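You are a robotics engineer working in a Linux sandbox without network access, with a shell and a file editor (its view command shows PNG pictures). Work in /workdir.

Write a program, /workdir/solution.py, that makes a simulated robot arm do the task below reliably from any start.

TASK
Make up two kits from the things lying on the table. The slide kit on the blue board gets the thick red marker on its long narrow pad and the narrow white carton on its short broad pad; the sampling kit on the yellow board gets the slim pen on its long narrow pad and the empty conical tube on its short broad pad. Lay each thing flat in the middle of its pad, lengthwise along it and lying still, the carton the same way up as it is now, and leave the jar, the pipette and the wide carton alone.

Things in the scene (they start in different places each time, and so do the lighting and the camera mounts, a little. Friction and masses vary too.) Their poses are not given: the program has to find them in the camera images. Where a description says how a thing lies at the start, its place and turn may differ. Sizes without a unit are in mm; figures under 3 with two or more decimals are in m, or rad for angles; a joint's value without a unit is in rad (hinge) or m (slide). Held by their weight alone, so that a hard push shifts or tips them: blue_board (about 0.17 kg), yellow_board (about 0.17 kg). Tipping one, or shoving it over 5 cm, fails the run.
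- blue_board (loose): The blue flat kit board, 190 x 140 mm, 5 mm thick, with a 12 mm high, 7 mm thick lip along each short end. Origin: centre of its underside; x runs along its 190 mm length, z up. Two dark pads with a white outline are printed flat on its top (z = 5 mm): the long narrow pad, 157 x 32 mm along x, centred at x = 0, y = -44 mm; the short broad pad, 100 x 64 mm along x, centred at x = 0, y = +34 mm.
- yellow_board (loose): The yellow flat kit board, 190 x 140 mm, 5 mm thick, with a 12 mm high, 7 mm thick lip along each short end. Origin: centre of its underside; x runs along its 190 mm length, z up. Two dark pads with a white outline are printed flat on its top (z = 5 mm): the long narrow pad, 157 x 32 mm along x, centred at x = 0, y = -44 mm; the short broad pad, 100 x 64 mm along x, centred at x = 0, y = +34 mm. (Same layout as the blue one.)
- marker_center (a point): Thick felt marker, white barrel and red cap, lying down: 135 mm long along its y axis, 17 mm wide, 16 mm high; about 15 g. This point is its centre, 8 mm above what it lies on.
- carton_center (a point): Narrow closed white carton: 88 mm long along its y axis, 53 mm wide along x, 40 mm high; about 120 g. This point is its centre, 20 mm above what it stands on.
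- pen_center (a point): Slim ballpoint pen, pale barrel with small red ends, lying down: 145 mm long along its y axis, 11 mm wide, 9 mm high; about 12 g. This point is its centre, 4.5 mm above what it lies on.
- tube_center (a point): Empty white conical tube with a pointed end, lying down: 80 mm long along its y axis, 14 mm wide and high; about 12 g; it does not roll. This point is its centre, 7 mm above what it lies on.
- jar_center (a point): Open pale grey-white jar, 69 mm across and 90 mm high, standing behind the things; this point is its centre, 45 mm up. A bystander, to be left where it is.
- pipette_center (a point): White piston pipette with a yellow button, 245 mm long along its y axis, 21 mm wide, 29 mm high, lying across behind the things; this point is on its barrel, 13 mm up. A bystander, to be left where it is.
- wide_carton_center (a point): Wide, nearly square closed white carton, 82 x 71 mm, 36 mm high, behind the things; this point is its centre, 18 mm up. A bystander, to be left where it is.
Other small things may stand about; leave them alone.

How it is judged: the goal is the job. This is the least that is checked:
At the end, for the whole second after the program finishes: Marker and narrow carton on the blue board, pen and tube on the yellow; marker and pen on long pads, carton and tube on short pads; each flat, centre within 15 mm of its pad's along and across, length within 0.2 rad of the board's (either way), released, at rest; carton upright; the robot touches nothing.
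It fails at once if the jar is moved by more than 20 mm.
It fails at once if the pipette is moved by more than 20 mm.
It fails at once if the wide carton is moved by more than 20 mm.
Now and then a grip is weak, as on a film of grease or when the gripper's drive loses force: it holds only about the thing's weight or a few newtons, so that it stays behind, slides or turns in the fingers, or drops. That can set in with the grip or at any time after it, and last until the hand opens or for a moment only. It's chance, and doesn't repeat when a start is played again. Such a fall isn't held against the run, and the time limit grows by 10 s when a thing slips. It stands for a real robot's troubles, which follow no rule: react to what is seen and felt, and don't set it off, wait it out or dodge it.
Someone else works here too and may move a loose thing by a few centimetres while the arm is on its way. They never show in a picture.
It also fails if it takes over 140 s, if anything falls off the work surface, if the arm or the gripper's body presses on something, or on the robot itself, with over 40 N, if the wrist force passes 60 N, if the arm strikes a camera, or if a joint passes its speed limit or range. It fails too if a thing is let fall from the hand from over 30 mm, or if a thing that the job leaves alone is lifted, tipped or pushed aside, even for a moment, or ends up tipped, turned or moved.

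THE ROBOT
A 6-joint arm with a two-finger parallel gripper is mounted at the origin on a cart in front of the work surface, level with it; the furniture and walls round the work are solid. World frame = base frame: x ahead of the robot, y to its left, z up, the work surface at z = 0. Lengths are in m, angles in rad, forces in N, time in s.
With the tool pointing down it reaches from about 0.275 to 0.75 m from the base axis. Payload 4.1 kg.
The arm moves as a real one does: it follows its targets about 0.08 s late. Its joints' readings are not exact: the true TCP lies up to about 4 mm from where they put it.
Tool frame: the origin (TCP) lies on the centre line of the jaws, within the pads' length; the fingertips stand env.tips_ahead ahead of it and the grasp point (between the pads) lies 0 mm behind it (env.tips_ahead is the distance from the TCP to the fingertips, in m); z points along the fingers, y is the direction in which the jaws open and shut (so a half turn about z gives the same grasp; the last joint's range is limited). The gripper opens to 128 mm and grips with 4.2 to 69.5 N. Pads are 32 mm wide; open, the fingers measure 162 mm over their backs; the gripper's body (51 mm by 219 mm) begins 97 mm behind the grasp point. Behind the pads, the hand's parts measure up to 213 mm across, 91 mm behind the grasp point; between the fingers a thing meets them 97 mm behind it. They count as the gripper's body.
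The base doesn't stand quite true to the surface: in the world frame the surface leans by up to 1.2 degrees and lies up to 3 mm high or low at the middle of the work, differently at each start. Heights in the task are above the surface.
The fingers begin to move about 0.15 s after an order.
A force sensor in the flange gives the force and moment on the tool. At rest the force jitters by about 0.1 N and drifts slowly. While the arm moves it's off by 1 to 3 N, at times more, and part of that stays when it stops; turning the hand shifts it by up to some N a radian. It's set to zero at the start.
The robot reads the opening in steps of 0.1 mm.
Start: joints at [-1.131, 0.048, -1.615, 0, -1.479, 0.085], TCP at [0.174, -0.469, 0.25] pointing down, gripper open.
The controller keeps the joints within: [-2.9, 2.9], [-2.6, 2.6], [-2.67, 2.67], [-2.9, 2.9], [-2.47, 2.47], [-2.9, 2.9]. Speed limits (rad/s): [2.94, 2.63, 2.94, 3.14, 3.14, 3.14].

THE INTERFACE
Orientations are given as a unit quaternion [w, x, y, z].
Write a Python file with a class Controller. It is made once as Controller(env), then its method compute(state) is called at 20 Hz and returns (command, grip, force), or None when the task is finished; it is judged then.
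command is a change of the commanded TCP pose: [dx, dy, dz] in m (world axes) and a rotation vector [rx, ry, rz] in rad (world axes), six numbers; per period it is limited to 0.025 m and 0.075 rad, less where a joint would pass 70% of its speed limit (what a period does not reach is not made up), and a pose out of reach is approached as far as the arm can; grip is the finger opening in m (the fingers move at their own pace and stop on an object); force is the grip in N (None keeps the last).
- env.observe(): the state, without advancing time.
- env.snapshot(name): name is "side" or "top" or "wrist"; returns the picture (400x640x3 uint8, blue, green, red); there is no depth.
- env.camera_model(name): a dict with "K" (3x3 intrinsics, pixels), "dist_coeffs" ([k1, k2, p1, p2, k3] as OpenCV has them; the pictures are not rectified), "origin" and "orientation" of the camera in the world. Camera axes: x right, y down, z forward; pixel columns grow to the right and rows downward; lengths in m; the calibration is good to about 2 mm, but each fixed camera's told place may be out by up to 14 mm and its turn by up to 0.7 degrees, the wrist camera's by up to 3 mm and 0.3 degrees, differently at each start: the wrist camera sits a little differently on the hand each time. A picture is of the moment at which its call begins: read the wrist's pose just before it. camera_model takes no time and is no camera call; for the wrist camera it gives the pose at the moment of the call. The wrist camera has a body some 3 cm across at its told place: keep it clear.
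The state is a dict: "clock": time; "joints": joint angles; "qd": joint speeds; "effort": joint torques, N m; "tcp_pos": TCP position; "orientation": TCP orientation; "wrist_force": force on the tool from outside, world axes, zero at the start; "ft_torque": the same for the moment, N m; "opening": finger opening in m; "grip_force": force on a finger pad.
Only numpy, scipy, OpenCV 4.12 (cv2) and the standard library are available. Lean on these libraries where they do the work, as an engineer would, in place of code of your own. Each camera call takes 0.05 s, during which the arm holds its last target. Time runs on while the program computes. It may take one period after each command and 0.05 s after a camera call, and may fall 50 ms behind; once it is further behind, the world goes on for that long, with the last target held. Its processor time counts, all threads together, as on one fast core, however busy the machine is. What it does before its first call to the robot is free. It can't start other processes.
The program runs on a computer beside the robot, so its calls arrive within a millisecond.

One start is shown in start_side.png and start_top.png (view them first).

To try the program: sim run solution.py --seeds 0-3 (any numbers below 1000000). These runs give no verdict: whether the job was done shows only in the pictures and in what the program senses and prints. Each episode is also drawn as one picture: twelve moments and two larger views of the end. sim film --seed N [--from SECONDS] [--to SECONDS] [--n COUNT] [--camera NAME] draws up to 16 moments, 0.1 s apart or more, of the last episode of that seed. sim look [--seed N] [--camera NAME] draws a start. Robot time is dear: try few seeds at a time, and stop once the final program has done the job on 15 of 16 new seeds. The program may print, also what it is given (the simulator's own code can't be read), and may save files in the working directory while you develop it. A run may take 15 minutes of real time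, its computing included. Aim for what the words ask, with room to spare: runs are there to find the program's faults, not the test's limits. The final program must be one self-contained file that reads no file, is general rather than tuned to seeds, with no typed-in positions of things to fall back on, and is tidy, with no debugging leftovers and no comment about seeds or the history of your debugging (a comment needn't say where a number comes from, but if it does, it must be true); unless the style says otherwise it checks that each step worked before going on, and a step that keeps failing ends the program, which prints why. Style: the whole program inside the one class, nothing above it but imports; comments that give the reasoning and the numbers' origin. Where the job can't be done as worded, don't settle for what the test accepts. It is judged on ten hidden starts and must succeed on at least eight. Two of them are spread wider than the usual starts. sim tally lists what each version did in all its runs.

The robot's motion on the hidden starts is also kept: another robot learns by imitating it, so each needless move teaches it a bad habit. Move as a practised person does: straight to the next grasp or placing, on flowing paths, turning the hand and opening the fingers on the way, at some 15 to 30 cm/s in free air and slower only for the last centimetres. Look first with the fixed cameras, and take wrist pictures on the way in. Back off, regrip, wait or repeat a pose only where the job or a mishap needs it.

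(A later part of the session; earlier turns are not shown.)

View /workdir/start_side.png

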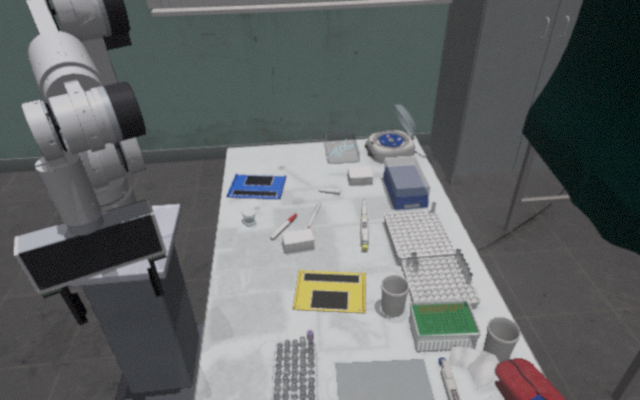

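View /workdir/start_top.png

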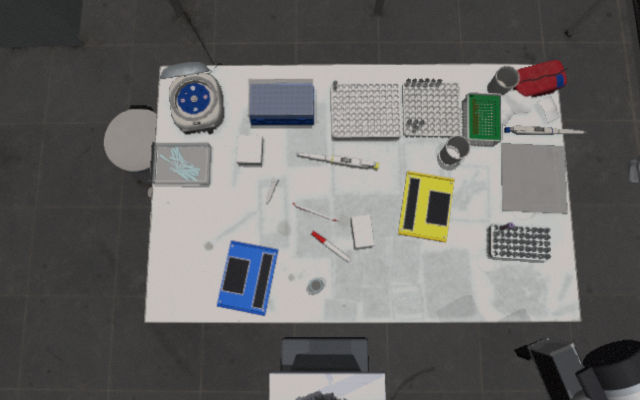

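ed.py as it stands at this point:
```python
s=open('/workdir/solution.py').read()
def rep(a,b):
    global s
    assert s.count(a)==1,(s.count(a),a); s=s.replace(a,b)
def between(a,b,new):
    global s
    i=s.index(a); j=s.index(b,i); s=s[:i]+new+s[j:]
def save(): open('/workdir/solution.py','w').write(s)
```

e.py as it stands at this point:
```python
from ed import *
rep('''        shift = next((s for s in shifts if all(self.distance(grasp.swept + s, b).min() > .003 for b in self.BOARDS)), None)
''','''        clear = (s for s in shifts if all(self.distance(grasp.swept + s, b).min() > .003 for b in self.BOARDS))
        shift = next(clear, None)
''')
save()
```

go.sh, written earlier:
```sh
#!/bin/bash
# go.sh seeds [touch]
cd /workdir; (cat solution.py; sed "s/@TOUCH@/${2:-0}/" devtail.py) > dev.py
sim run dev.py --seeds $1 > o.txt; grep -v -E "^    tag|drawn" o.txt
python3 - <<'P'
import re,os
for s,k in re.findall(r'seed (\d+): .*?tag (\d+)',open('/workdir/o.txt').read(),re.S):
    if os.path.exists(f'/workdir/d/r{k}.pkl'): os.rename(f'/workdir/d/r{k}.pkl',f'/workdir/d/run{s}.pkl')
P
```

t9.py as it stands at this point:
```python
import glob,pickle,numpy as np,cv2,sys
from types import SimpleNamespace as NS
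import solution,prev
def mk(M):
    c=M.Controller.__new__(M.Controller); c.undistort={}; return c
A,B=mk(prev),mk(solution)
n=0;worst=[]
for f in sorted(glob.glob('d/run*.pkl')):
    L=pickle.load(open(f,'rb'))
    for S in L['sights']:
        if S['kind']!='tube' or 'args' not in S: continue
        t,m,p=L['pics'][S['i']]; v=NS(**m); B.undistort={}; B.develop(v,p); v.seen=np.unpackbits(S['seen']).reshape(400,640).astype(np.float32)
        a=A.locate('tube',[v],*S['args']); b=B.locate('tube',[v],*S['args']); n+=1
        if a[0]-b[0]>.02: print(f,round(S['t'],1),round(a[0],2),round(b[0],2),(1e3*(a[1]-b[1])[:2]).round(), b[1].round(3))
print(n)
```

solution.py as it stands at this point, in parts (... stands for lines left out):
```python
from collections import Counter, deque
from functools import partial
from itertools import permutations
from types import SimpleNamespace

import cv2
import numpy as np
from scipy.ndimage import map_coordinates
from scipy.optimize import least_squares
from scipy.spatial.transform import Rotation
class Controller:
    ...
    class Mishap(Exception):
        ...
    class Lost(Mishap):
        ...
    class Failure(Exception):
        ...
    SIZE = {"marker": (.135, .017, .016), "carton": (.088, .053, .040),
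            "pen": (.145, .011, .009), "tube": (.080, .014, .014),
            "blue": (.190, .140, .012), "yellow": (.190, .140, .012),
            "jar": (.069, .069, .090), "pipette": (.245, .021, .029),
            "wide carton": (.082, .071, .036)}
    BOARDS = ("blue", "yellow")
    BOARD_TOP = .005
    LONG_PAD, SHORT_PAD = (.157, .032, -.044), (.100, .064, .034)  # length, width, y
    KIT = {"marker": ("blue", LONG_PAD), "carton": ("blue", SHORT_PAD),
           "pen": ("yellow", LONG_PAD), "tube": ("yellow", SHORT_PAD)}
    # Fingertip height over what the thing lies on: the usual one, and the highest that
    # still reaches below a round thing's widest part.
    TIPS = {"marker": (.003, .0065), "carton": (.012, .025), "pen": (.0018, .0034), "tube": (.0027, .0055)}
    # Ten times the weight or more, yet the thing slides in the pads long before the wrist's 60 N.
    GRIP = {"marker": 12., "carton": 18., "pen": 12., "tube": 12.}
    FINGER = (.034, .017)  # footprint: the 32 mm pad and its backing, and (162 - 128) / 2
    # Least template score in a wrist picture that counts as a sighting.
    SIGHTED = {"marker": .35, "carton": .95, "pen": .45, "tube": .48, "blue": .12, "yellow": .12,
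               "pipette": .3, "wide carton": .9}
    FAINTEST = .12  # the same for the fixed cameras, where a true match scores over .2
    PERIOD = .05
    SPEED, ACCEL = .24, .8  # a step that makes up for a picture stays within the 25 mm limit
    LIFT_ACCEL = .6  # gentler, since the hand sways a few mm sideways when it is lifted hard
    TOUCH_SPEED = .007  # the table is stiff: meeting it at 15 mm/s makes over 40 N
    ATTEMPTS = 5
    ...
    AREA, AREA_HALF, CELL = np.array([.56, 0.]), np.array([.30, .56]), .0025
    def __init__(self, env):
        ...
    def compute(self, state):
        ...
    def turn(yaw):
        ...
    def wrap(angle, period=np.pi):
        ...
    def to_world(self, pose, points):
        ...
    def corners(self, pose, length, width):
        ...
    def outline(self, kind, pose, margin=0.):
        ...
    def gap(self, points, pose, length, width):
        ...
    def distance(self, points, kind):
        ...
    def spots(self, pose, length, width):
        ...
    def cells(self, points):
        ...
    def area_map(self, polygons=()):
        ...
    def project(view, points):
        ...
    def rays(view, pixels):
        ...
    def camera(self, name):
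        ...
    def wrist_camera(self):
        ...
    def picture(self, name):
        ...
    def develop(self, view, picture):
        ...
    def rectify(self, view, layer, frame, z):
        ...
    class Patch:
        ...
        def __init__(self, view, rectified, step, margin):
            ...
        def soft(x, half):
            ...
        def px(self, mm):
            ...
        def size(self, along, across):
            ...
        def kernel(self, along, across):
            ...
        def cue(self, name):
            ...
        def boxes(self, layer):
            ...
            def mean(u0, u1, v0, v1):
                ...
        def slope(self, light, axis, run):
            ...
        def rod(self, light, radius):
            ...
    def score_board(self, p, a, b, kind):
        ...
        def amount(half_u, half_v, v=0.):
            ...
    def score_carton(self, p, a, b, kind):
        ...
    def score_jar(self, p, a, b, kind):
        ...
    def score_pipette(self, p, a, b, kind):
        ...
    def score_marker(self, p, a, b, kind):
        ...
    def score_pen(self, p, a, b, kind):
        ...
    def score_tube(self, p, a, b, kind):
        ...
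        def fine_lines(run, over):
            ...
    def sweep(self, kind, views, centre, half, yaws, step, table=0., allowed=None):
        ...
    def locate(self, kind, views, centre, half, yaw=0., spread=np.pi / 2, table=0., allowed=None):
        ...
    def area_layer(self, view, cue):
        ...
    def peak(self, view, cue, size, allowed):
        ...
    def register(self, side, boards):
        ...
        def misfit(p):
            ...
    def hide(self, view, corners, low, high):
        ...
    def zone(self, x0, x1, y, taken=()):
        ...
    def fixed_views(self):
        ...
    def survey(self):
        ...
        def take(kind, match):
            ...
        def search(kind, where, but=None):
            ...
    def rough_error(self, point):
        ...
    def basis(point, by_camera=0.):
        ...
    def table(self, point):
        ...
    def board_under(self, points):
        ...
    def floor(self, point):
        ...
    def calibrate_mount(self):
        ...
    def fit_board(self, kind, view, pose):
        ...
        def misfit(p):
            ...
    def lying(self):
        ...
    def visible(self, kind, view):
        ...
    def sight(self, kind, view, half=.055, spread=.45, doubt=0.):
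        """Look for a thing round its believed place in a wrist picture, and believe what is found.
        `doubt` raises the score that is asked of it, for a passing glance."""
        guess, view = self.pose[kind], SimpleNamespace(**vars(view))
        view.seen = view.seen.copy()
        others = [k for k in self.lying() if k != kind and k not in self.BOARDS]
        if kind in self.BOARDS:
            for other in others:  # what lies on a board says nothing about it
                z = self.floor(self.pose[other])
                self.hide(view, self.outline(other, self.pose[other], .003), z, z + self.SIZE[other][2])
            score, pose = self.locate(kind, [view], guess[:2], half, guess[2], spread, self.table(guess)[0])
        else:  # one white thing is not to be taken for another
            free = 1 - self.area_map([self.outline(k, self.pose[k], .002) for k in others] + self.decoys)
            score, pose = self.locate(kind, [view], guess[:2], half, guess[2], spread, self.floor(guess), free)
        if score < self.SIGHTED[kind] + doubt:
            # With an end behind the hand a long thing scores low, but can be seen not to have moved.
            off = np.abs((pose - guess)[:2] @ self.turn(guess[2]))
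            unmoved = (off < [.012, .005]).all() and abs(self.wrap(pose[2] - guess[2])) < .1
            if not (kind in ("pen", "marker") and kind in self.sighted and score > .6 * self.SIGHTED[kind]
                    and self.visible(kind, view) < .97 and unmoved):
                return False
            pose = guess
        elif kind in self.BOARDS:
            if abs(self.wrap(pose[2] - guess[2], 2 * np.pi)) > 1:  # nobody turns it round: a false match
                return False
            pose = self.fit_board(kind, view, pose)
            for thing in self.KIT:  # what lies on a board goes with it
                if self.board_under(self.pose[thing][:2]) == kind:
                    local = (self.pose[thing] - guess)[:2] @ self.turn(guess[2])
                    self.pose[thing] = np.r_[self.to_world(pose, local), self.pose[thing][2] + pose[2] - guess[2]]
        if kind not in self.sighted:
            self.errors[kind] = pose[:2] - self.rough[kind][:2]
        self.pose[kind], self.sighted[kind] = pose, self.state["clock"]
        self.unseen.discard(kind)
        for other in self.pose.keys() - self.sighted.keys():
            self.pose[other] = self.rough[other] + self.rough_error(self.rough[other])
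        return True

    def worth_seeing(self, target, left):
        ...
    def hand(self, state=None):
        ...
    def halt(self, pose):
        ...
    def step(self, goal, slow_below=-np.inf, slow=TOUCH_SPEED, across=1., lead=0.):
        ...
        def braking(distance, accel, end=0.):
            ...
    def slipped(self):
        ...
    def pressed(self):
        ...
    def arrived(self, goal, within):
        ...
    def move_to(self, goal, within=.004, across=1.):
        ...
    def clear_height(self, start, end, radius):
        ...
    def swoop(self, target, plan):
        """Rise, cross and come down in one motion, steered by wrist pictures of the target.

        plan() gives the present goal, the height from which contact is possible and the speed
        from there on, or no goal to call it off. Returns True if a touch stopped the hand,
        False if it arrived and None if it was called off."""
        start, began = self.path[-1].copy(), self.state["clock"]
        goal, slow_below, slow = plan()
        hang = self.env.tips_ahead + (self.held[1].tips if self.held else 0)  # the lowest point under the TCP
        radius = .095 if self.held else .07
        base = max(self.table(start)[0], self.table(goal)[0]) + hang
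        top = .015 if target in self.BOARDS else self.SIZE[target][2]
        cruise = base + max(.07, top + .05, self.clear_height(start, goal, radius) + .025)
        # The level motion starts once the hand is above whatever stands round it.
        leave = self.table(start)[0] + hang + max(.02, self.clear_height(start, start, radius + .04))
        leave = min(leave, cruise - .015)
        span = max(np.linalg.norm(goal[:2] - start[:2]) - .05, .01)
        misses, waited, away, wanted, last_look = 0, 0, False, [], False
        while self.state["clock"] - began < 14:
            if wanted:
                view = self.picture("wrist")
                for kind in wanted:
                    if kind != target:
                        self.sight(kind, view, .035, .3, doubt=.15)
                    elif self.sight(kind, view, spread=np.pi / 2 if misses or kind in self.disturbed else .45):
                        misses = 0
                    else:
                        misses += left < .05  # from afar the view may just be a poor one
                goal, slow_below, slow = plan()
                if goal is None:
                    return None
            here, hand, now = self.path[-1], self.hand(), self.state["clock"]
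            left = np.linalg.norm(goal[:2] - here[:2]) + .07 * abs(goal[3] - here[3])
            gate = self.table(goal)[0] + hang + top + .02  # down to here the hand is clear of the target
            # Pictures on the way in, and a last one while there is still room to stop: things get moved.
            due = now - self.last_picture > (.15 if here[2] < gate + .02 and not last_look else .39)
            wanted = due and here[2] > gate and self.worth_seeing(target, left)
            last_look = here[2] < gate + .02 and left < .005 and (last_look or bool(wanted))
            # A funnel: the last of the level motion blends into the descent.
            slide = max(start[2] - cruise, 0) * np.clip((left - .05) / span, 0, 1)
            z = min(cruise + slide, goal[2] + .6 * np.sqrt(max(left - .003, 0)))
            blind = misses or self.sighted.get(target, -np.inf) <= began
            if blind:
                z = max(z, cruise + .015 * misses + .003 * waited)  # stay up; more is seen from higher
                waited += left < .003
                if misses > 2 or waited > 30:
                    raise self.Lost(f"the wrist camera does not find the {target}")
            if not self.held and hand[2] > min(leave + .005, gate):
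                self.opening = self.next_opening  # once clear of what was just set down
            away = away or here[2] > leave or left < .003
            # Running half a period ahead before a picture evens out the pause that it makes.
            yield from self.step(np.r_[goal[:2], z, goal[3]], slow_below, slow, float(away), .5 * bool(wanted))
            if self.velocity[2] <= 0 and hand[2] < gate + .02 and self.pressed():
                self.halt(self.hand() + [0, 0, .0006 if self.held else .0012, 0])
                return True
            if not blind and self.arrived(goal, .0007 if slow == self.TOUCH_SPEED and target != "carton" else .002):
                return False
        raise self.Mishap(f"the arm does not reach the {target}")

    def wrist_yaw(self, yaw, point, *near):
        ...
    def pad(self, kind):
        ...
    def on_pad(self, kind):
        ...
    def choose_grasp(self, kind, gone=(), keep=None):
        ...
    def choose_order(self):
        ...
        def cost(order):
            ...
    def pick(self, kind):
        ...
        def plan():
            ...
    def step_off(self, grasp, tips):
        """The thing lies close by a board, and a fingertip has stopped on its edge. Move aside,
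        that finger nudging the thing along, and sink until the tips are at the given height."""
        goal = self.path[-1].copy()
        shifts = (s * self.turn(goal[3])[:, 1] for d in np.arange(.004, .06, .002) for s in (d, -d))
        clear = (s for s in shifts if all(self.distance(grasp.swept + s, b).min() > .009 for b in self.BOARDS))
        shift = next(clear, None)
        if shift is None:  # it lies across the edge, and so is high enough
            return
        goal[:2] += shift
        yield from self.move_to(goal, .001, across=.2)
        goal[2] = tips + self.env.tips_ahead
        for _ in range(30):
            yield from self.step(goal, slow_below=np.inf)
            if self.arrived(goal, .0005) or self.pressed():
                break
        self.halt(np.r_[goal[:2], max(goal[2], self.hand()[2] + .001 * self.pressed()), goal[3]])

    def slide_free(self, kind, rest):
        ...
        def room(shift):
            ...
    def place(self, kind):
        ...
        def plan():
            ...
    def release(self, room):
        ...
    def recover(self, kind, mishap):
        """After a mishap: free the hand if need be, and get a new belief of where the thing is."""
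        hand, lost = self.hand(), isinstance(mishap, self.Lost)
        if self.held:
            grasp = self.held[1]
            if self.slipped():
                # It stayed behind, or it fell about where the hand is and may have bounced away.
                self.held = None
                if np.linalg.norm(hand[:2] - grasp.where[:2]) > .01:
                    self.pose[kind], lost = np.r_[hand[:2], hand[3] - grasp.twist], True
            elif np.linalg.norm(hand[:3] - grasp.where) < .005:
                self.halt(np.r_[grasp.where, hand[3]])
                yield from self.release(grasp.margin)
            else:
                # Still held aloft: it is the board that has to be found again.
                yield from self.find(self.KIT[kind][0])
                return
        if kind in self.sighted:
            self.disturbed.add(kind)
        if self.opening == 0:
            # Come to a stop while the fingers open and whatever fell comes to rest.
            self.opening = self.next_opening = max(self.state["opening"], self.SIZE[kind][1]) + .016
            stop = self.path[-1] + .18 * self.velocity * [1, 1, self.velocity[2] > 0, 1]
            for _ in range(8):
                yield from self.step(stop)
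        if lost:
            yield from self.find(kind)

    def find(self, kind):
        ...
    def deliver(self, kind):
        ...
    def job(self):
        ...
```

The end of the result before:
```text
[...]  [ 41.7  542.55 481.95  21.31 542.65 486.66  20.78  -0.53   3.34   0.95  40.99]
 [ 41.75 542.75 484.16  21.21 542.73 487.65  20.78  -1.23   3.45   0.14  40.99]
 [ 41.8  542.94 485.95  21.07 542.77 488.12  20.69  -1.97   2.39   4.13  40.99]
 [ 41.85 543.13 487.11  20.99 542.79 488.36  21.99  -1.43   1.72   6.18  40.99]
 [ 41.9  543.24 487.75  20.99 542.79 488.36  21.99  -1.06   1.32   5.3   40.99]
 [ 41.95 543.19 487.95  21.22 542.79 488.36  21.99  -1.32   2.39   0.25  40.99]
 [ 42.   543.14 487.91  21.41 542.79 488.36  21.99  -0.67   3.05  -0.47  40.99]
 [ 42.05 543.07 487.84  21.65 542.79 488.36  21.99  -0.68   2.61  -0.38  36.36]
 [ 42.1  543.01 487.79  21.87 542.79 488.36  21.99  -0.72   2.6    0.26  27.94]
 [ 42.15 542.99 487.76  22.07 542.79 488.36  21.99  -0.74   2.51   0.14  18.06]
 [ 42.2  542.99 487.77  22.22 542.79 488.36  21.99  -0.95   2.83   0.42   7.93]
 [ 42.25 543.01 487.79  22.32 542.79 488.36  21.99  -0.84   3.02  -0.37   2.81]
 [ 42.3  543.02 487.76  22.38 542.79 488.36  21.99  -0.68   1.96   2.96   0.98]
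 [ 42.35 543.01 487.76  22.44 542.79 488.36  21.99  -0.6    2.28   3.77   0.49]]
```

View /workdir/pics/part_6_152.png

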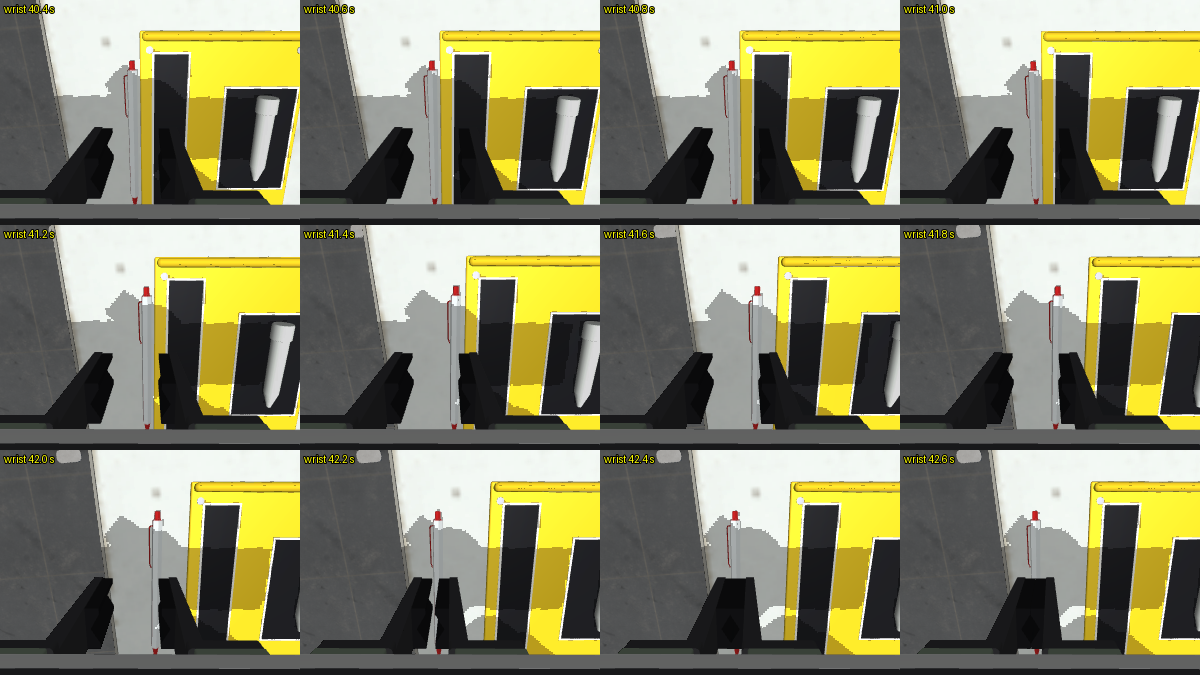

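```bash
cd /workdir && cat > e.py <<'E'
from ed import *
rep('''        goal[2] = tips + self.env.tips_ahead
''','''        goal[:2] -= .004 * shift / np.linalg.norm(shift)  # or the finger would jam on the thing's shoulder
        goal[2] = tips + self.env.tips_ahead
''')
save()
E
python3 e.py; cat >> devtail.py <<'E'
Dev=Controller
class Controller(Dev):
    OFF={"pen":-.079}
    def choose_order(s): return ("carton","pen","tube","marker")
    def pad(s,kind):
        if s.held and s.held[0]==kind and kind in s.OFF:
            b=s.pose[s.KIT[kind][0]]; return np.r_[s.to_world(b,[0,s.OFF[kind]]),b[2]]
        return super().pad(kind)
    def release(s,room):
        s.OFF.pop(s.held[0],0)
        yield from super().release(room)
    def step_off(s,*a):
        yield from super().step_off(*a)
        print('   stepped off',s.state['clock'],1e3*(s.hand()[2]-.011-s.table(s.hand())[0]))
E
./go.sh 150; cp devtail0.py devtail.py
```

```text
seed 150: ran (48.13 s, 1.93 s of it while the program computed)
  peaks (forces smoothed over 0.04 s; joint_speed as a share of its limit): {'wrist_N': 17.68, 'joint_speed': 0.58}
  printed:
    5.97 at carton touched=False xy=[0.633 0.046] yaw=-0.92 tips-table=13.35 sig=2.64
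       grip 53.1 F=17.9 [0.    0.    0.015] worth 20
    9.68 at blue touched=True xy=[0.487 0.354] yaw=-0.10 tips-table=15.50 sig=1.51
       placed carton [ 0.3 -0. ] -0.027
    13.03 at pen touched=False xy=[0.47  0.133] yaw=1.37 tips-table=1.01 sig=1.27
       grip 9.4 F=12.0 [0.    0.    0.015] worth 20
    16.73 at yellow touched=False xy=[ 0.485 -0.193] yaw=-0.24 tips-table=4.79 sig=0.79
    17.6 s: the pen does not lie on its pad
    19.98 at pen touched=True xy=[ 0.486 -0.193] yaw=-0.24 tips-table=4.27 sig=0.75
       stepped off 21.525 1.8294199680552468
       grip 9.0 F=11.8 [0.    0.    0.015] worth 2
    24.27 at yellow touched=False xy=[ 0.475 -0.233] yaw=-0.24 tips-table=8.13 sig=0.76
       placed pen [0. 1.] -0.017
    27.98 at tube touched=False xy=[0.6   0.134] yaw=0.40 tips-table=3.38 sig=1.21
       grip 13.4 F=12.0 [0.    0.    0.015] worth 20
    28.5 s: the grip on the tube is weak
    30.88 at tube touched=False xy=[0.598 0.134] yaw=0.43 tips-table=1.50 sig=1.20
       grip 13.4 F=12.0 [0.    0.    0.015] worth 20
    35.33 at yellow touched=False xy=[ 0.457 -0.308] yaw=-0.24 tips-table=7.03 sig=0.78
       placed tube [-3.  1.] 0.0
    38.52 at marker touched=False xy=[ 0.634 -0.12 ] yaw=-1.61 tips-table=3.54 sig=1.16
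       grip 15.4 F=12.0 [0.    0.    0.015] worth 20
    39.1 s: the grip on the marker is weak
    41.38 at marker touched=False xy=[ 0.628 -0.121] yaw=-1.61 tips-table=2.37 sig=1.14
       grip 15.5 F=12.0 [0.    0.    0.015] worth 20
    45.83 at blue touched=False xy=[0.479 0.277] yaw=-0.11 tips-table=8.20 sig=1.29
       placed marker [ 1. -2.] -0.018
    Both kits are made up.
1 run
```

```bash
cd /workdir && python3 -c "
import pickle,numpy as np
np.set_printoptions(suppress=True,linewidth=200)
for s,a,b in ((150,28.1,29.0),(150,38.7,39.6),(151,24.8,25.7)):
  T=np.array(pickle.load(open(f'd/run{s}.pkl','rb'))['tr']);T=T[(T[:,0]>a)&(T[:,0]<b)]
  print(np.c_[T[:,0],T[:,1:4]*1e3,T[:,13:16],T[:,16]*1e3,T[:,17]].round(2))"; grep -n -i upset o.txt
```

```text
[[ 28.12 600.04 134.37  16.48  -2.19  -0.1   -0.28  44.04   0.  ]
 [ 28.18 599.98 134.38  16.39  -2.68   0.15  -0.03  39.41   0.  ]
 [ 28.22 599.96 134.38  16.34  -2.93  -0.02  -0.34  30.87   0.  ]
 [ 28.28 599.95 134.38  16.32  -2.8    0.04   0.12  20.98   0.  ]
 [ 28.32 599.96 134.38  16.34  -2.77   0.32   0.48  13.42  11.97]
 [ 28.38 599.96 134.37  16.33  -2.58   0.57   0.64  13.42  11.99]
 [ 28.42 599.96 134.38  16.33  -2.65   0.23   0.56  13.42  11.99]
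 [ 28.48 599.96 134.38  16.33  -2.7    0.01   0.6   13.42  11.99]
 [ 28.52 599.72 134.31  16.45  -2.34   0.01  -0.41  13.42   6.77]
 [ 28.58 599.09 134.12  17.09  -3.65  -0.23   0.13  13.42   3.42]
 [ 28.62 599.51 134.24  17.33  -3.23  -0.26   0.45  13.42   3.16]
 [ 28.68 600.03 134.4   17.12  -2.96  -0.19  -0.52  13.42   3.14]
 [ 28.72 600.09 134.42  16.82  -2.55  -0.12  -0.35  18.06   0.  ]
 [ 28.78 599.99 134.39  16.58  -3.22  -0.23  -0.43  26.6    0.  ]
 [ 28.82 599.97 134.38  16.52  -3.4   -0.06  -0.49  36.11   0.  ]
 [ 28.88 599.78 134.32  16.63  -2.76   0.18  -0.67  40.87   0.  ]
 [ 28.92 598.98 134.08  17.45  -3.35  -0.73  -0.65  42.58   0.  ]
 [ 28.98 598.15 133.84  19.67  -3.17  -0.03  -0.9   43.07   0.  ]]
[[  38.72  633.22 -119.7    20.8     0.63   -0.23    0.2    42.46    0.  ]
 [  38.78  633.2  -119.7    20.77    0.63   -0.3    -0.24   33.92    0.  ]
 [  38.83  633.21 -119.7    20.77    0.75   -0.31    0.11   24.03    0.  ]
 [  38.88  633.22 -119.7    20.77    0.32   -0.67    0.54   15.49   12.11]
 [  38.92  633.21 -119.7    20.77    0.47   -0.45    0.31   15.37   11.99]
 [  38.98  633.21 -119.7    20.77    0.68   -0.21    0.74   15.37   11.99]
 [  39.02  633.21 -119.7    20.77    0.87   -0.82    0.62   15.37   11.99]
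 [  39.08  632.97 -119.69   20.88    0.77   -0.54   -0.2    14.4     6.62]
 [  39.12  632.41 -119.62   21.52    0.17   -0.43    0.77   14.27    5.99]
 [  39.17  632.77 -119.67   21.77   -0.21   -0.7     1.96   14.27    5.91]
 [  39.22  633.22 -119.72   21.6    -0.64   -0.84    1.64   14.27    5.85]
 [  39.28  633.39 -119.74   21.34    0.25   -1.04    0.29   18.91    0.  ]
 [  39.33  633.35 -119.74   21.12   -0.03   -0.35    0.28   27.33    0.  ]
 [  39.38  633.32 -119.73   21.07    0.4    -0.72   -0.28   36.97    0.  ]
 [  39.42  633.12 -119.71   21.15    0.14   -0.23   -0.4    41.85    0.  ]
 [  39.48  632.23 -119.6    21.89    0.23   -0.87   -0.74   43.43    0.  ]
 [  39.52  631.33 -119.49   24.03   -0.35   -0.54   -0.98   44.04    0.  ]
 [  39.58  630.85 -119.43   28.08    1.06    0.89   -0.53   44.29    0.  ]]
[[ 24.82 462.79 266.35  11.61   0.04  -0.99   0.52  36.36   0.  ]
 [ 24.87 462.79 266.35  11.61   0.41  -0.96   0.72  27.94   0.  ]
 [ 24.92 462.79 266.35  11.61  -0.01  -1.1    0.37  18.06   0.  ]
 [ 24.97 462.79 266.35  11.61   0.07  -0.86   0.24   9.39  12.09]
 [ 25.02 462.79 266.35  11.61   0.27  -1.48   0.5    9.27  12.  ]
 [ 25.07 462.79 266.35  11.61   0.25  -1.18   0.49   9.27  12.  ]
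 [ 25.12 462.8  266.35  11.62   0.23  -0.82   0.24   9.27  12.  ]
 [ 25.17 462.58 266.21  11.87   1.15  -0.35   0.19   9.15   8.9 ]
 [ 25.22 461.83 265.69  12.86   0.55  -1.     0.09   9.27   4.33]
 [ 25.27 461.57 265.51  14.98  -0.81  -1.31   1.03   9.27   3.97]
 [ 25.32 463.47 266.83  15.81   0.54   0.02   0.9    9.27   3.93]
 [ 25.37 464.61 267.64  14.82   0.61  -0.38   0.33   9.27   3.92]
 [ 25.42 464.16 267.36  13.17   0.56  -0.74   0.63  13.91   0.  ]
 [ 25.47 463.31 266.81  11.53   0.23  -0.43  -0.03  22.45   0.  ]
 [ 25.52 463.2  267.16  11.05  -3.41  10.16  35.42  31.96  17.68]
 [ 25.57 463.24 267.47  11.4    0.67   0.54   1.35  36.72   0.36]
 [ 25.62 462.42 266.91  12.24   0.55  -0.96  -0.02  38.31   0.  ]
 [ 25.67 461.13 266.02  14.07   0.32  -1.76  -0.31  38.92   0.  ]]
```

```bash
cd /workdir && cat > e.py <<'E'
from ed import *
rep('''self.halt(np.r_[grasp.where, hand[3]])''','''self.halt(np.r_[grasp.where + [0, 0, .0015], hand[3]])  # a little high: the arm overshoots''')
save()
E
python3 e.py; awk 'length>120{print FILENAME": "FNR}' solution.py; sed -n 255,316p solution.py; python3 -m pyflakes solution.py 2>&1 | head; md5sum solution.py; sim run solution.py --seeds 200-203
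```

```text
            """Boxes of how much a place looks like a white rod: brighter than both of its rims."""
            line = cv2.blur(light, self.size(10, 0))
            core = cv2.dilate(line, self.kernel(0, .8 * radius))
            rim = cv2.erode(line, self.kernel(0, 2 * self.blur + 2))
            rims = [np.roll(rim, s * self.px(radius + self.blur / 2), 0) for s in (1, -1)]
            left, right = (self.soft(core - r - .01, .08) for r in rims)
            if self.near:  # bright over its width, unlike a pad's thin outline
                line = cv2.erode(line, self.kernel(0, .6 * radius))
            centred = self.soft(line - np.minimum(*rims), .02)
            return self.boxes((np.minimum(left, right) + np.sqrt(left * right)) / 2 * centred)

    # Each template scores every place of a patch as the centre of a thing with the half length a
    # and the half width b. It returns one map for each way round that the thing can lie.

    def score_board(self, p, a, b, kind):
        """The board's colour everywhere but on the two pads and round about."""
        colour = p.boxes(np.clip(p.cue(kind) / .06 - 1.5, -1, 1))

        def amount(half_u, half_v, v=0.):
            return colour(-half_u, half_u, v - half_v, v + half_v) * half_u * half_v
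        whole = 2 * amount(a, b) - amount(a + 8, b + 8)
        pads = [sum(amount(500 * length, 500 * width, 1000 * s * y)
                    for length, width, y in (self.LONG_PAD, self.SHORT_PAD)) for s in (1, -1)]
        return [(whole - 2 * pad) / ((a + 8) * (b + 8)) for pad in pads]

    def score_carton(self, p, a, b, kind):
        """The lid's four edges, best where the inside is the brighter, round a plain or printed face."""
        light, score = p.cue("light"), 0
        for axis in (0, 1):
            slope = p.slope(light, axis, 14)
            up, down = p.soft(slope, .05), p.soft(-slope, .05)
            for s, inward, outward in ((-1, up, down), (1, down, up)):
                edge = p.boxes(inward + .5 * outward)
                score += (edge(-a + 4, a - 4, s * b, s * b) if axis == 0 else edge(s * a, s * a, -b + 4, b - 4)) / 4
            if not p.near:
                score -= .4 * p.boxes(up + down)(-a + 7, a - 7, -b + 7, b - 7)
        if p.near:
            # The cyan print shows even where lid and table are equally white. It counts only
            # on white: a board's colours and its dark pads rule a place out.
            cyan, square = p.cue("blue"), p.kernel(8, 8)
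            foreign = ((cyan > .2) | (p.cue("yellow") > .1) | (light < p.view.white - 1.2)).astype(np.uint8)
            dots = np.clip(cv2.morphologyEx(cyan, cv2.MORPH_TOPHAT, square) / .012 - 1, 0, 1)
            dots = p.boxes(cv2.dilate(dots * (1 - cv2.dilate(foreign, square)), square))
            around = dots(-a - 14, a + 14, -b - 14, b + 14) * (a + 14) * (b + 14) / (a * b)
            score += 2 * dots(-a, a, -b, b) - around - 2 * p.boxes(foreign)(-a + 3, a - 3, -b + 3, b - 3)
        return [score]

    def score_jar(self, p, a, b, kind):
        """Seen from above: a round rim with the dark wall inside it."""
        light, n = p.cue("light"), p.px(a + 10)
        y, x = np.mgrid[-n:n + 1, -n:n + 1].astype(np.float32) * p.step
        radius = np.hypot(x, y) + 1e-6
        ring = np.exp(-((radius - a) / 2) ** 2)
        gx, gy = p.slope(light, 1, 0), p.slope(light, 0, 0)
        weight = 1 / (gx * gx + gy * gy + .01)
        # Doubled angles, so that an edge counts whichever side is the brighter.
        radial = (cv2.filter2D((gx * gx - gy * gy) * weight, -1, ring * (x * x - y * y) / radius ** 2)
                  + cv2.filter2D(2 * gx * gy * weight, -1, ring * 2 * x * y / radius ** 2)) / ring.sum()
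        dark = p.soft(np.median(light) - light, .2)
        return [p.boxes(radial)(0, 0, 0, 0) + .3 * p.boxes(dark)(-25, 25, -25, 25)]

    def score_pipette(self, p, a, b, kind):
solution.py:1:1: 'collections.Counter' imported but unused
solution.py:814:35: undefined name 'left'
4a053ad1293ed23289abc8c04a971243  solution.py
seed 200: ran (38.69 s, 1.79 s of it while the program computed)
  peaks (forces smoothed over 0.04 s; joint_speed as a share of its limit): {'wrist_N': 19.14, 'joint_speed': 0.37}
  printed:
    9.9 s: the wrist camera does not find the blue
    Both kits are made up.
seed 201: ran (32.97 s, 1.77 s of it while the program computed)
  peaks (forces smoothed over 0.04 s; joint_speed as a share of its limit): {'wrist_N': 25.52, 'joint_speed': 0.45}
  printed:
    Both kits are made up.
seed 202: ran (29.07 s, 1.77 s of it while the program computed)
  peaks (forces smoothed over 0.04 s; joint_speed as a share of its limit): {'wrist_N': 21.08, 'joint_speed': 0.57}
  printed:
    Both kits are made up.
seed 203: ran (37.76 s, 1.61 s of it while the program computed)
  peaks (forces smoothed over 0.04 s; joint_speed as a share of its limit): {'wrist_N': 14.67, 'joint_speed': 0.53}; upsets: ['marker was moved 23 mm at 6.9 s']
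  printed:
    9.8 s: the wrist camera does not find the blue
    Both kits are made up.
seed 200 drawn, picture: /workdir/pics/film_91_200.png
seed 201 drawn, picture: /workdir/pics/film_91_201.png
seed 202 drawn, picture: /workdir/pics/film_91_202.png
seed 203 drawn, picture: /workdir/pics/film_91_203.png
4 run
```

```bash
cd /workdir && ./go.sh 200,203 | head -40; python3 show.py 200 0 14; cp a.png a1.png; python3 show.py 203 0 14; cp a.png a2.png
```

View /workdir/a1.png

View /workdir/a2.png

```text
seed 200: ran (42.08 s, 1.72 s of it while the program computed)
  peaks (forces smoothed over 0.04 s; joint_speed as a share of its limit): {'wrist_N': 14.77, 'joint_speed': 0.37}
  printed:
    5.42 at carton touched=False xy=[ 0.679 -0.138] yaw=1.26 tips-table=13.91 sig=3.80
       grip 88.1 F=17.9 [0.    1.571 0.015] worth 15
    9.9 s: the wrist camera does not find the blue
       grip 88.1 F=17.9 [0.    1.571 0.015] worth 15
    12.78 at blue touched=False xy=[0.44  0.287] yaw=1.38 tips-table=11.12 sig=0.95
       placed carton [-1.  1.] -0.0
    16.18 at pen touched=True xy=[0.626 0.04 ] yaw=1.92 tips-table=3.27 sig=1.83
       grip 9.4 F=12.0 [0.    0.    0.015] worth 20
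    20.73 at yellow touched=False xy=[ 0.458 -0.268] yaw=-0.08 tips-table=7.37 sig=0.90
       placed pen [-3.  1.] -0.017
    24.93 at marker touched=False xy=[ 0.665 -0.201] yaw=-0.31 tips-table=3.69 sig=0.65
       grip 15.5 F=12.0 [0.    0.    0.015] worth 20
    29.57 at blue touched=False xy=[0.422 0.212] yaw=-0.20 tips-table=9.08 sig=0.79
       placed marker [-1. -0.] 0.018
    32.67 at tube touched=False xy=[0.486 0.01 ] yaw=-0.74 tips-table=3.30 sig=0.59
       grip 13.4 F=12.0 [0.    0.    0.015] worth 20
    33.2 s: the grip on the tube is weak
    35.58 at tube touched=False xy=[0.484 0.009] yaw=-0.74 tips-table=1.76 sig=0.60
       grip 13.4 F=12.0 [0.    0.    0.015] worth 20
    39.77 at yellow touched=False xy=[ 0.452 -0.345] yaw=-0.08 tips-table=7.21 sig=0.88
       placed tube [0. 2.] 0.0
    Both kits are made up.
seed 203: ran (49.76 s, 1.71 s of it while the program computed)
  peaks (forces smoothed over 0.04 s; joint_speed as a share of its limit): {'wrist_N': 15.09, 'joint_speed': 0.52}; upsets: ['marker was moved 23 mm at 7.0 s']
  printed:
    4.96 at carton touched=False xy=[ 0.517 -0.195] yaw=1.10 tips-table=13.81 sig=1.56
       grip 88.0 F=18.0 [0.    1.571 0.015] worth 15
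    10.0 s: the wrist camera does not find the blue
       grip 88.0 F=18.0 [0.    1.571 0.015] worth 15
    14.6 s: the wrist camera does not find the blue
       grip 88.0 F=18.0 [0.    1.571 0.015] worth 15
    17.3 s: the wrist camera does not find the blue
       grip 88.0 F=18.0 [0.    1.571 0.015] worth 15
    22.0 s: the wrist camera does not find the blue
       grip 88.0 F=18.0 [0.    1.571 0.015] worth 15
    26.21 at blue touched=True xy=[0.444 0.336] yaw=1.40 tips-table=18.19 sig=1.02
       placed carton [-1.4  0.1] -0.0
```

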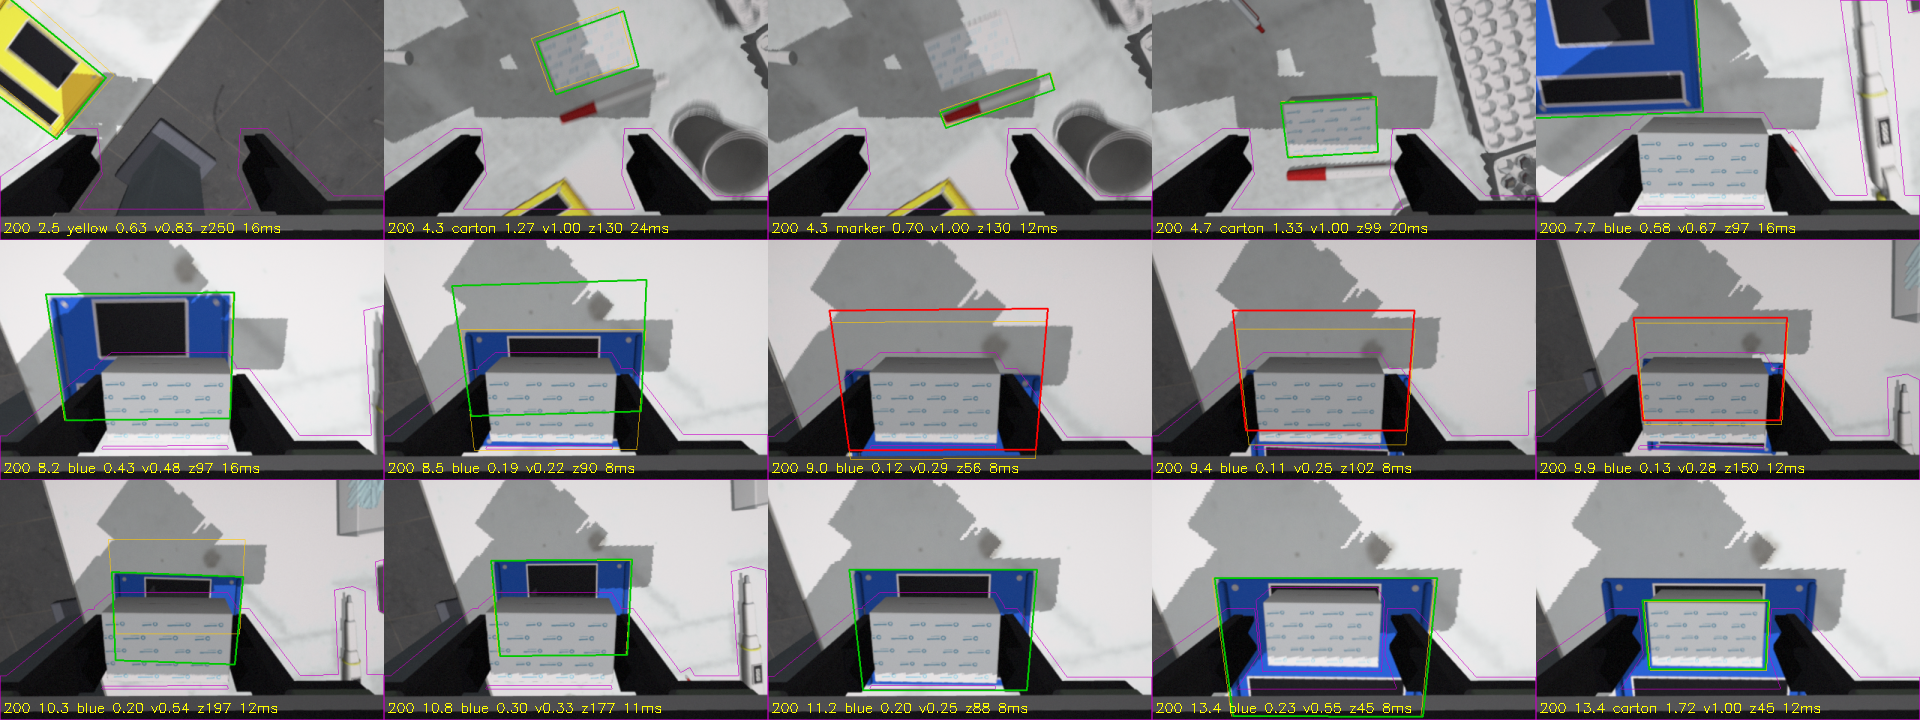

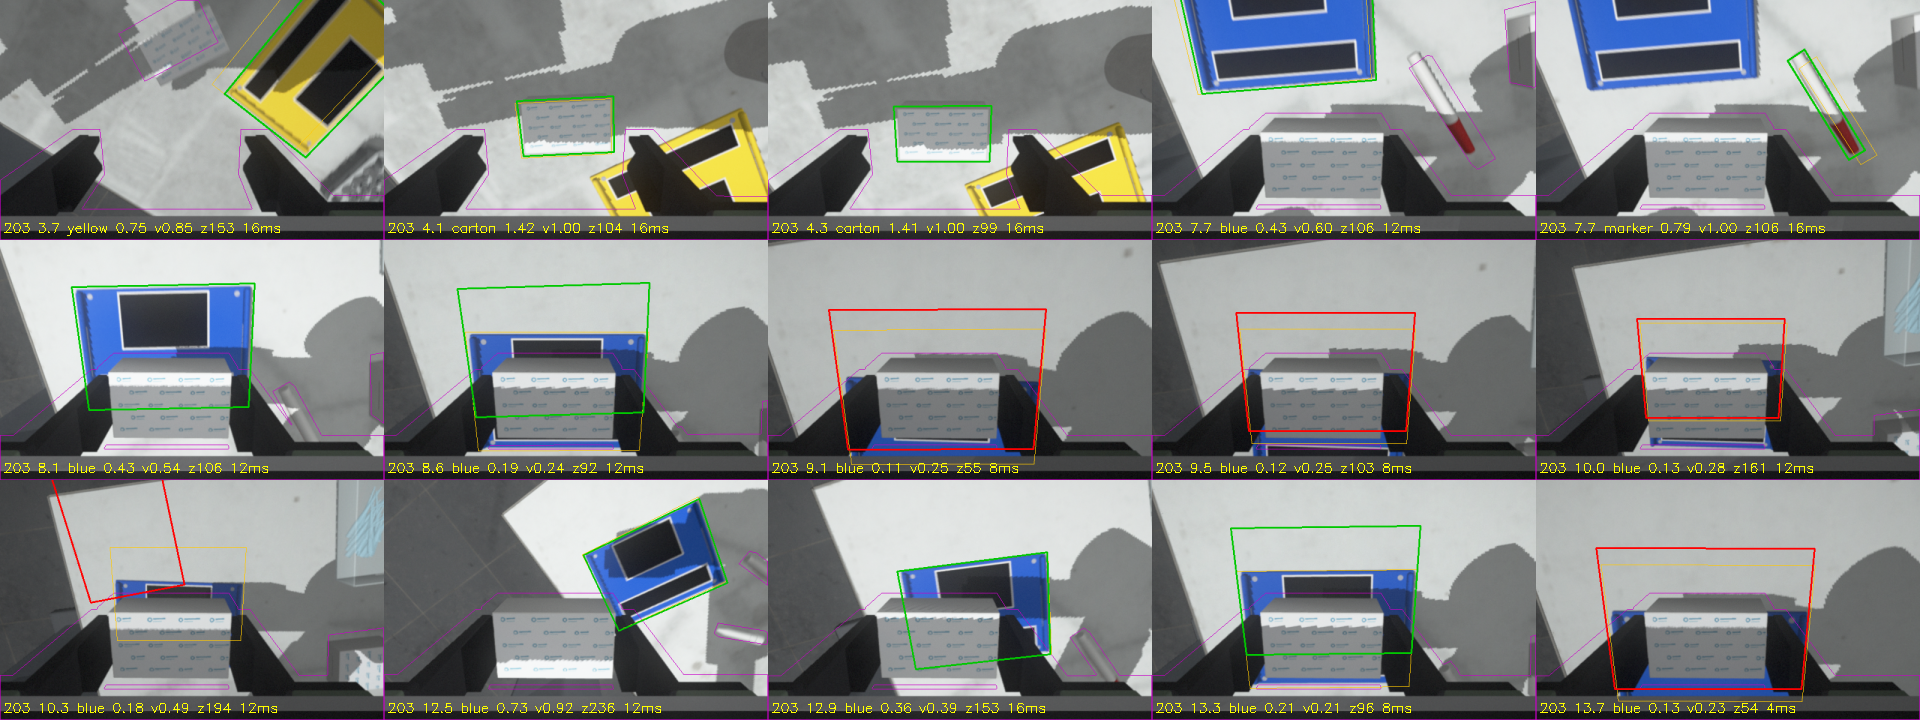

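```bash
cd /workdir && cp solution.py prev.py && cat > e.py <<'E'
from ed import *
rep('from collections import Counter, deque','from collections import deque')
between('    def score_board(','    def score_carton(','''    def score_board(self, p, a, b, kind):
        """The board's colour everywhere but on the two pads. Only that colour earns anything,
        so that a half-hidden board gains nothing by spreading over bare table."""
        colour = p.boxes(np.clip(p.cue(kind) / .06 - 1.5, -1, 1))
        pads = [(500 * length, 500 * width, 1000 * y) for length, width, y in (self.LONG_PAD, self.SHORT_PAD)]
        whole, area = colour(-a, a, -b, b) * a * b, a * b - sum(u * v for u, v, _ in pads)
        return [(whole - sum(colour(-u, u, s * y - v, s * y + v) * u * v for u, v, y in pads)) / area for s in (1, -1)]

''')
rep('''            score, pose = self.locate(kind, [view], guess[:2], half, guess[2], spread, self.table(guess)[0])
''','''            score, pose = self.locate(kind, [view], guess[:2], half, guess[2], spread, self.table(guess)[0])
            if self.sweep(kind, [view], guess[:2], 0., guess[2:], .002, self.table(guess)[0])[0] > .9 * score:
                pose = guess  # a small part of a board fits in many places: it takes more to move it
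''')
rep('''        misses, waited, away, wanted, last_look = 0, 0, False, [], False
''','''        misses, waited, left, away, wanted, last_look = 0, 0, span, False, [], False
''')
save()
E
python3 e.py
cat > t9.py <<'E'
import glob,pickle,numpy as np,cv2,sys
from types import SimpleNamespace as NS
import solution
B=solution.Controller.__new__(solution.Controller)
R=[]
for f in sorted(glob.glob('d/run*.pkl')):
    L=pickle.load(open(f,'rb'))
    for k in B.BOARDS:
        SS=[S for S in L['sights'] if S['kind']==k and 'args' in S]
        good=[S['pose'] for S in SS if S['ok'] and S['score']>.35]
        if not good: continue
        tr=np.median(good,axis=0)
        for S in SS:
            t,m,p=L['pics'][S['i']]; v=NS(**m); B.undistort={}; B.develop(v,p); v.seen=np.unpackbits(S['seen']).reshape(400,640).astype(np.float32)
            sc,po=B.locate(k,[v],*S['args']); g=S['guess']; st=B.sweep(k,[v],g[:2],0.,g[2:],.002,S['args'][4])[0]
            q=g if st>.9*sc else po
            e=lambda x:1e3*np.linalg.norm(x[:2]-tr[:2])
            R.append((S['vis'],S['score'],sc,st,e(g),e(S['raw']),e(po),e(q),abs(B.wrap(q[2]-tr[2],2*np.pi))))
            if e(q)>7 or R[-1][-1]>.06 or sc<.14: print(f,k,round(S['t'],1),np.round(R[-1],2))
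R=np.array(R);print(len(R))
for lo,hi in((0,.3),(.3,.5),(.5,.75),(.75,1.1)):
    r=R[(R[:,0]>=lo)&(R[:,0]<hi)]; print(lo,len(r),'old',np.percentile(r[:,1],[0,10,50]).round(2),'new',np.percentile(r[:,2],[0,10,50]).round(2),'err old/new/kept',[np.percentile(r[:,i],[50,95,100]).round(1) for i in (5,6,7)])
E
OMP_NUM_THREADS=1 python3 t9.py
```

```text
d/run0.pkl yellow 15.0 [0.68 0.53 0.45 0.2  1.93 8.31 8.64 8.64 0.01]
d/run0.pkl yellow 24.8 [ 0.55  0.48  0.45  0.43  8.27 10.31 11.31  8.27  0.  ]
d/run0.pkl yellow 25.1 [ 0.51  0.44  0.39  0.38  8.33 10.33 10.33  8.33  0.  ]
d/run0.pkl yellow 25.4 [0.57 0.44 0.47 0.46 8.73 8.73 8.8  8.73 0.  ]
d/run0.pkl yellow 26.7 [ 0.64  0.46  0.51  0.33  8.73 13.72 13.77 13.77  0.  ]
d/run14.pkl yellow 40.9 [0.59 0.41 0.31 0.05 0.37 9.17 9.17 9.17 0.04]
d/run14.pkl yellow 41.3 [ 0.67  0.44  0.39  0.4   9.19 10.14 10.48  9.19  0.06]
d/run14.pkl yellow 41.8 [ 0.71  0.5   0.62  0.62  9.39 10.65 10.02  9.39  0.06]
d/run14.pkl yellow 43.7 [ 0.75  0.45  0.48  0.48  9.42 10.21 11.14  9.42  0.06]
d/run150.pkl yellow 2.9 [0.79 0.61 0.66 0.21 4.02 9.92 9.92 9.92 0.01]
d/run200.pkl blue 9.0 [ 2.900e-01  1.200e-01  3.000e-02 -2.000e-01  4.720e+01  5.819e+01
  4.399e+01  4.399e+01  2.850e+00]
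d/run200.pkl blue 9.4 [ 2.50e-01  1.10e-01  2.00e-02 -2.10e-01  4.72e+01  6.72e+01  1.89e+00
  1.89e+00  5.00e-02]
d/run200.pkl blue 9.9 [ 2.80e-01  1.30e-01  4.00e-02 -2.10e-01  4.72e+01  5.42e+01  1.23e+00
  1.23e+00  1.00e-02]
d/run203.pkl blue 9.1 [ 2.500e-01  1.100e-01  4.000e-02 -2.000e-01  4.932e+01  6.735e+01
  2.030e+00  2.030e+00  3.000e-02]
d/run203.pkl blue 9.5 [ 2.500e-01  1.200e-01  0.000e+00 -2.100e-01  4.932e+01  6.735e+01
  1.186e+01  1.186e+01  1.000e-02]
d/run203.pkl blue 10.0 [ 2.800e-01  1.300e-01  4.000e-02 -2.100e-01  4.932e+01  5.440e+01
  5.870e+00  5.870e+00  1.000e-02]
d/run203.pkl blue 10.3 [ 4.9000e-01  1.8000e-01  1.1000e-01 -2.2000e-01  4.9320e+01  1.6905e+02
  4.0400e+00  4.0400e+00  1.0000e-02]
d/run203.pkl blue 13.7 [ 2.300e-01  1.300e-01  5.000e-02 -1.800e-01  4.484e+01  5.991e+01
  5.690e+00  5.690e+00  8.000e-02]
d/run203.pkl blue 14.2 [ 0.25  0.12  0.   -0.2  44.84 64.9   3.99  3.99  0.  ]
d/run203.pkl blue 14.6 [ 0.28  0.14  0.06 -0.2  44.84 51.99  5.53  5.53  0.  ]
d/run203.pkl blue 16.4 [ 2.500e-01  1.200e-01  4.000e-02 -1.900e-01  4.727e+01  6.537e+01
  7.000e-01  7.000e-01  4.000e-02]
d/run203.pkl blue 16.9 [ 2.400e-01  1.200e-01  1.000e-02 -2.000e-01  4.727e+01  6.438e+01
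  3.850e+00  3.850e+00  0.000e+00]
d/run203.pkl blue 17.3 [ 2.800e-01  1.400e-01  2.000e-02 -1.900e-01  4.727e+01  4.959e+01
  8.050e+00  8.050e+00  4.000e-02]
d/run203.pkl blue 17.7 [ 4.9000e-01  1.9000e-01  1.3000e-01 -2.0000e-01  4.7270e+01  1.6625e+02
  4.1100e+00  4.1100e+00  0.0000e+00]
d/run203.pkl blue 21.1 [ 2.500e-01  1.300e-01  5.000e-02 -1.900e-01  4.690e+01  6.001e+01
  5.670e+00  5.670e+00  8.000e-02]
d/run203.pkl blue 21.5 [ 0.24  0.11  0.   -0.2  46.9  64.95  3.79  3.79  0.  ]
d/run203.pkl blue 22.0 [ 0.28  0.14  0.07 -0.2  46.9  54.02  4.24  4.24  0.  ]
d/run32.pkl blue 3.7 [ 0.84  0.58  0.61  0.07 25.93  6.39  7.38  7.38  0.  ]
644
0 25 old [0.11 0.11 0.14] new [0.   0.01 0.05] err old/new/kept [array([54. , 67.3, 67.3]), array([ 3. , 11.1, 44. ]), array([ 2.5, 11.1, 44. ])]
0.3 115 old [0.18 0.27 0.36] new [0.11 0.29 0.39] err old/new/kept [array([  1.8,   4.4, 169.1]), array([2.2, 4.1, 4.6]), array([1. , 4.1, 5.9])]
0.5 402 old [0.2  0.29 0.44] new [0.16 0.39 0.45] err old/new/kept [array([ 1.3,  3.4, 20.5]), array([ 2.1,  3.8, 13.8]), array([ 0.6,  3.5, 13.8])]
0.75 102 old [0.36 0.46 0.63] new [0.43 0.52 0.65] err old/new/kept [array([1.8, 4.3, 9.9]), array([2.1, 4.8, 9.9]), array([1.2, 4.5, 9.9])]
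```

```bash
cd /workdir && sed -i 's/"blue": .12, "yellow": .12,/"blue": .08, "yellow": .08,/' solution.py && cat t1.py | head -40; OMP_NUM_THREADS=1 python3 t1.py | tail -30; python3 -m pyflakes solution.py;  awk 'length>120{print FILENAME": "FNR}' solution.py
```

```text
import sys,time
from u import *
from solution import Controller
from multiprocessing import Pool
T=pickle.load(open('tubes.pkl','rb'))
class Env:
    def __init__(s,d): s.d=d; s.tips_ahead=.011
    def observe(s): return s.d['st']
    def camera_model(s,n): return s.d[n][0]
    def snapshot(s,n): return s.d[n][1][0]
def one(k):
    c=Controller(Env(load(k))); c.calibrate_mount(); c.survey()
    ref=dict(T[k][1],tube=T[k][3])
    bad={n:(round(np.linalg.norm(p[:2]-ref[n][:2])*1e3),round(float(c.wrap(p[2]-ref[n][2])),2)) for n,p in c.pose.items() if np.linalg.norm(p[:2]-ref[n][:2])>.01 or (n!='jar' and abs(c.wrap(p[2]-ref[n][2]))>.2)}
    t=time.process_time(); o=c.choose_order(); t=time.process_time()-t
    d=load(k); im=rect(d['top'][0],d['top'][1][0],res=.0024,x=(.27,.87),y=(-.58,.58))
    for P in c.clutter: im[int((.87-P[0])/.0024),int((.58-P[1])/.0024)]=(0,0,255)
    for i,kd in enumerate(o):
        g=c.choose_grasp(kd,o[:i]); P=c.corners(g.centre,.034,g.opening+.034); P=np.c_[(.58-P[:,1])/.0024,(.87-P[:,0])/.0024]
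        cv2.polylines(im,[P.astype(np.int32)],True,(0,160,0),1); cv2.putText(im,f'{i}:{g.worth*1e3:.0f}',P[0].astype(int),0,.4,(255,0,0))
    cv2.putText(im,str(k),(5,240),0,.6,(0,0,255),2)
    return im[:,40:440],(k,bad,round(t,2))
r=Pool(4).map(one,range(40)); print([x[1] for x in r if x[1][1]],max(x[1][2] for x in r))
ims=[x[0] for x in r]; cv2.imwrite('a.png',np.vstack([np.hstack(ims[i*5:i*5+5]) for i in range(8)]))
[(15, {'tube': (10, 0.4)}, 0.02), (18, {'tube': (10, -0.03)}, 0.03), (23, {'tube': (11, -0.11)}, 0.07)] 0.07
```

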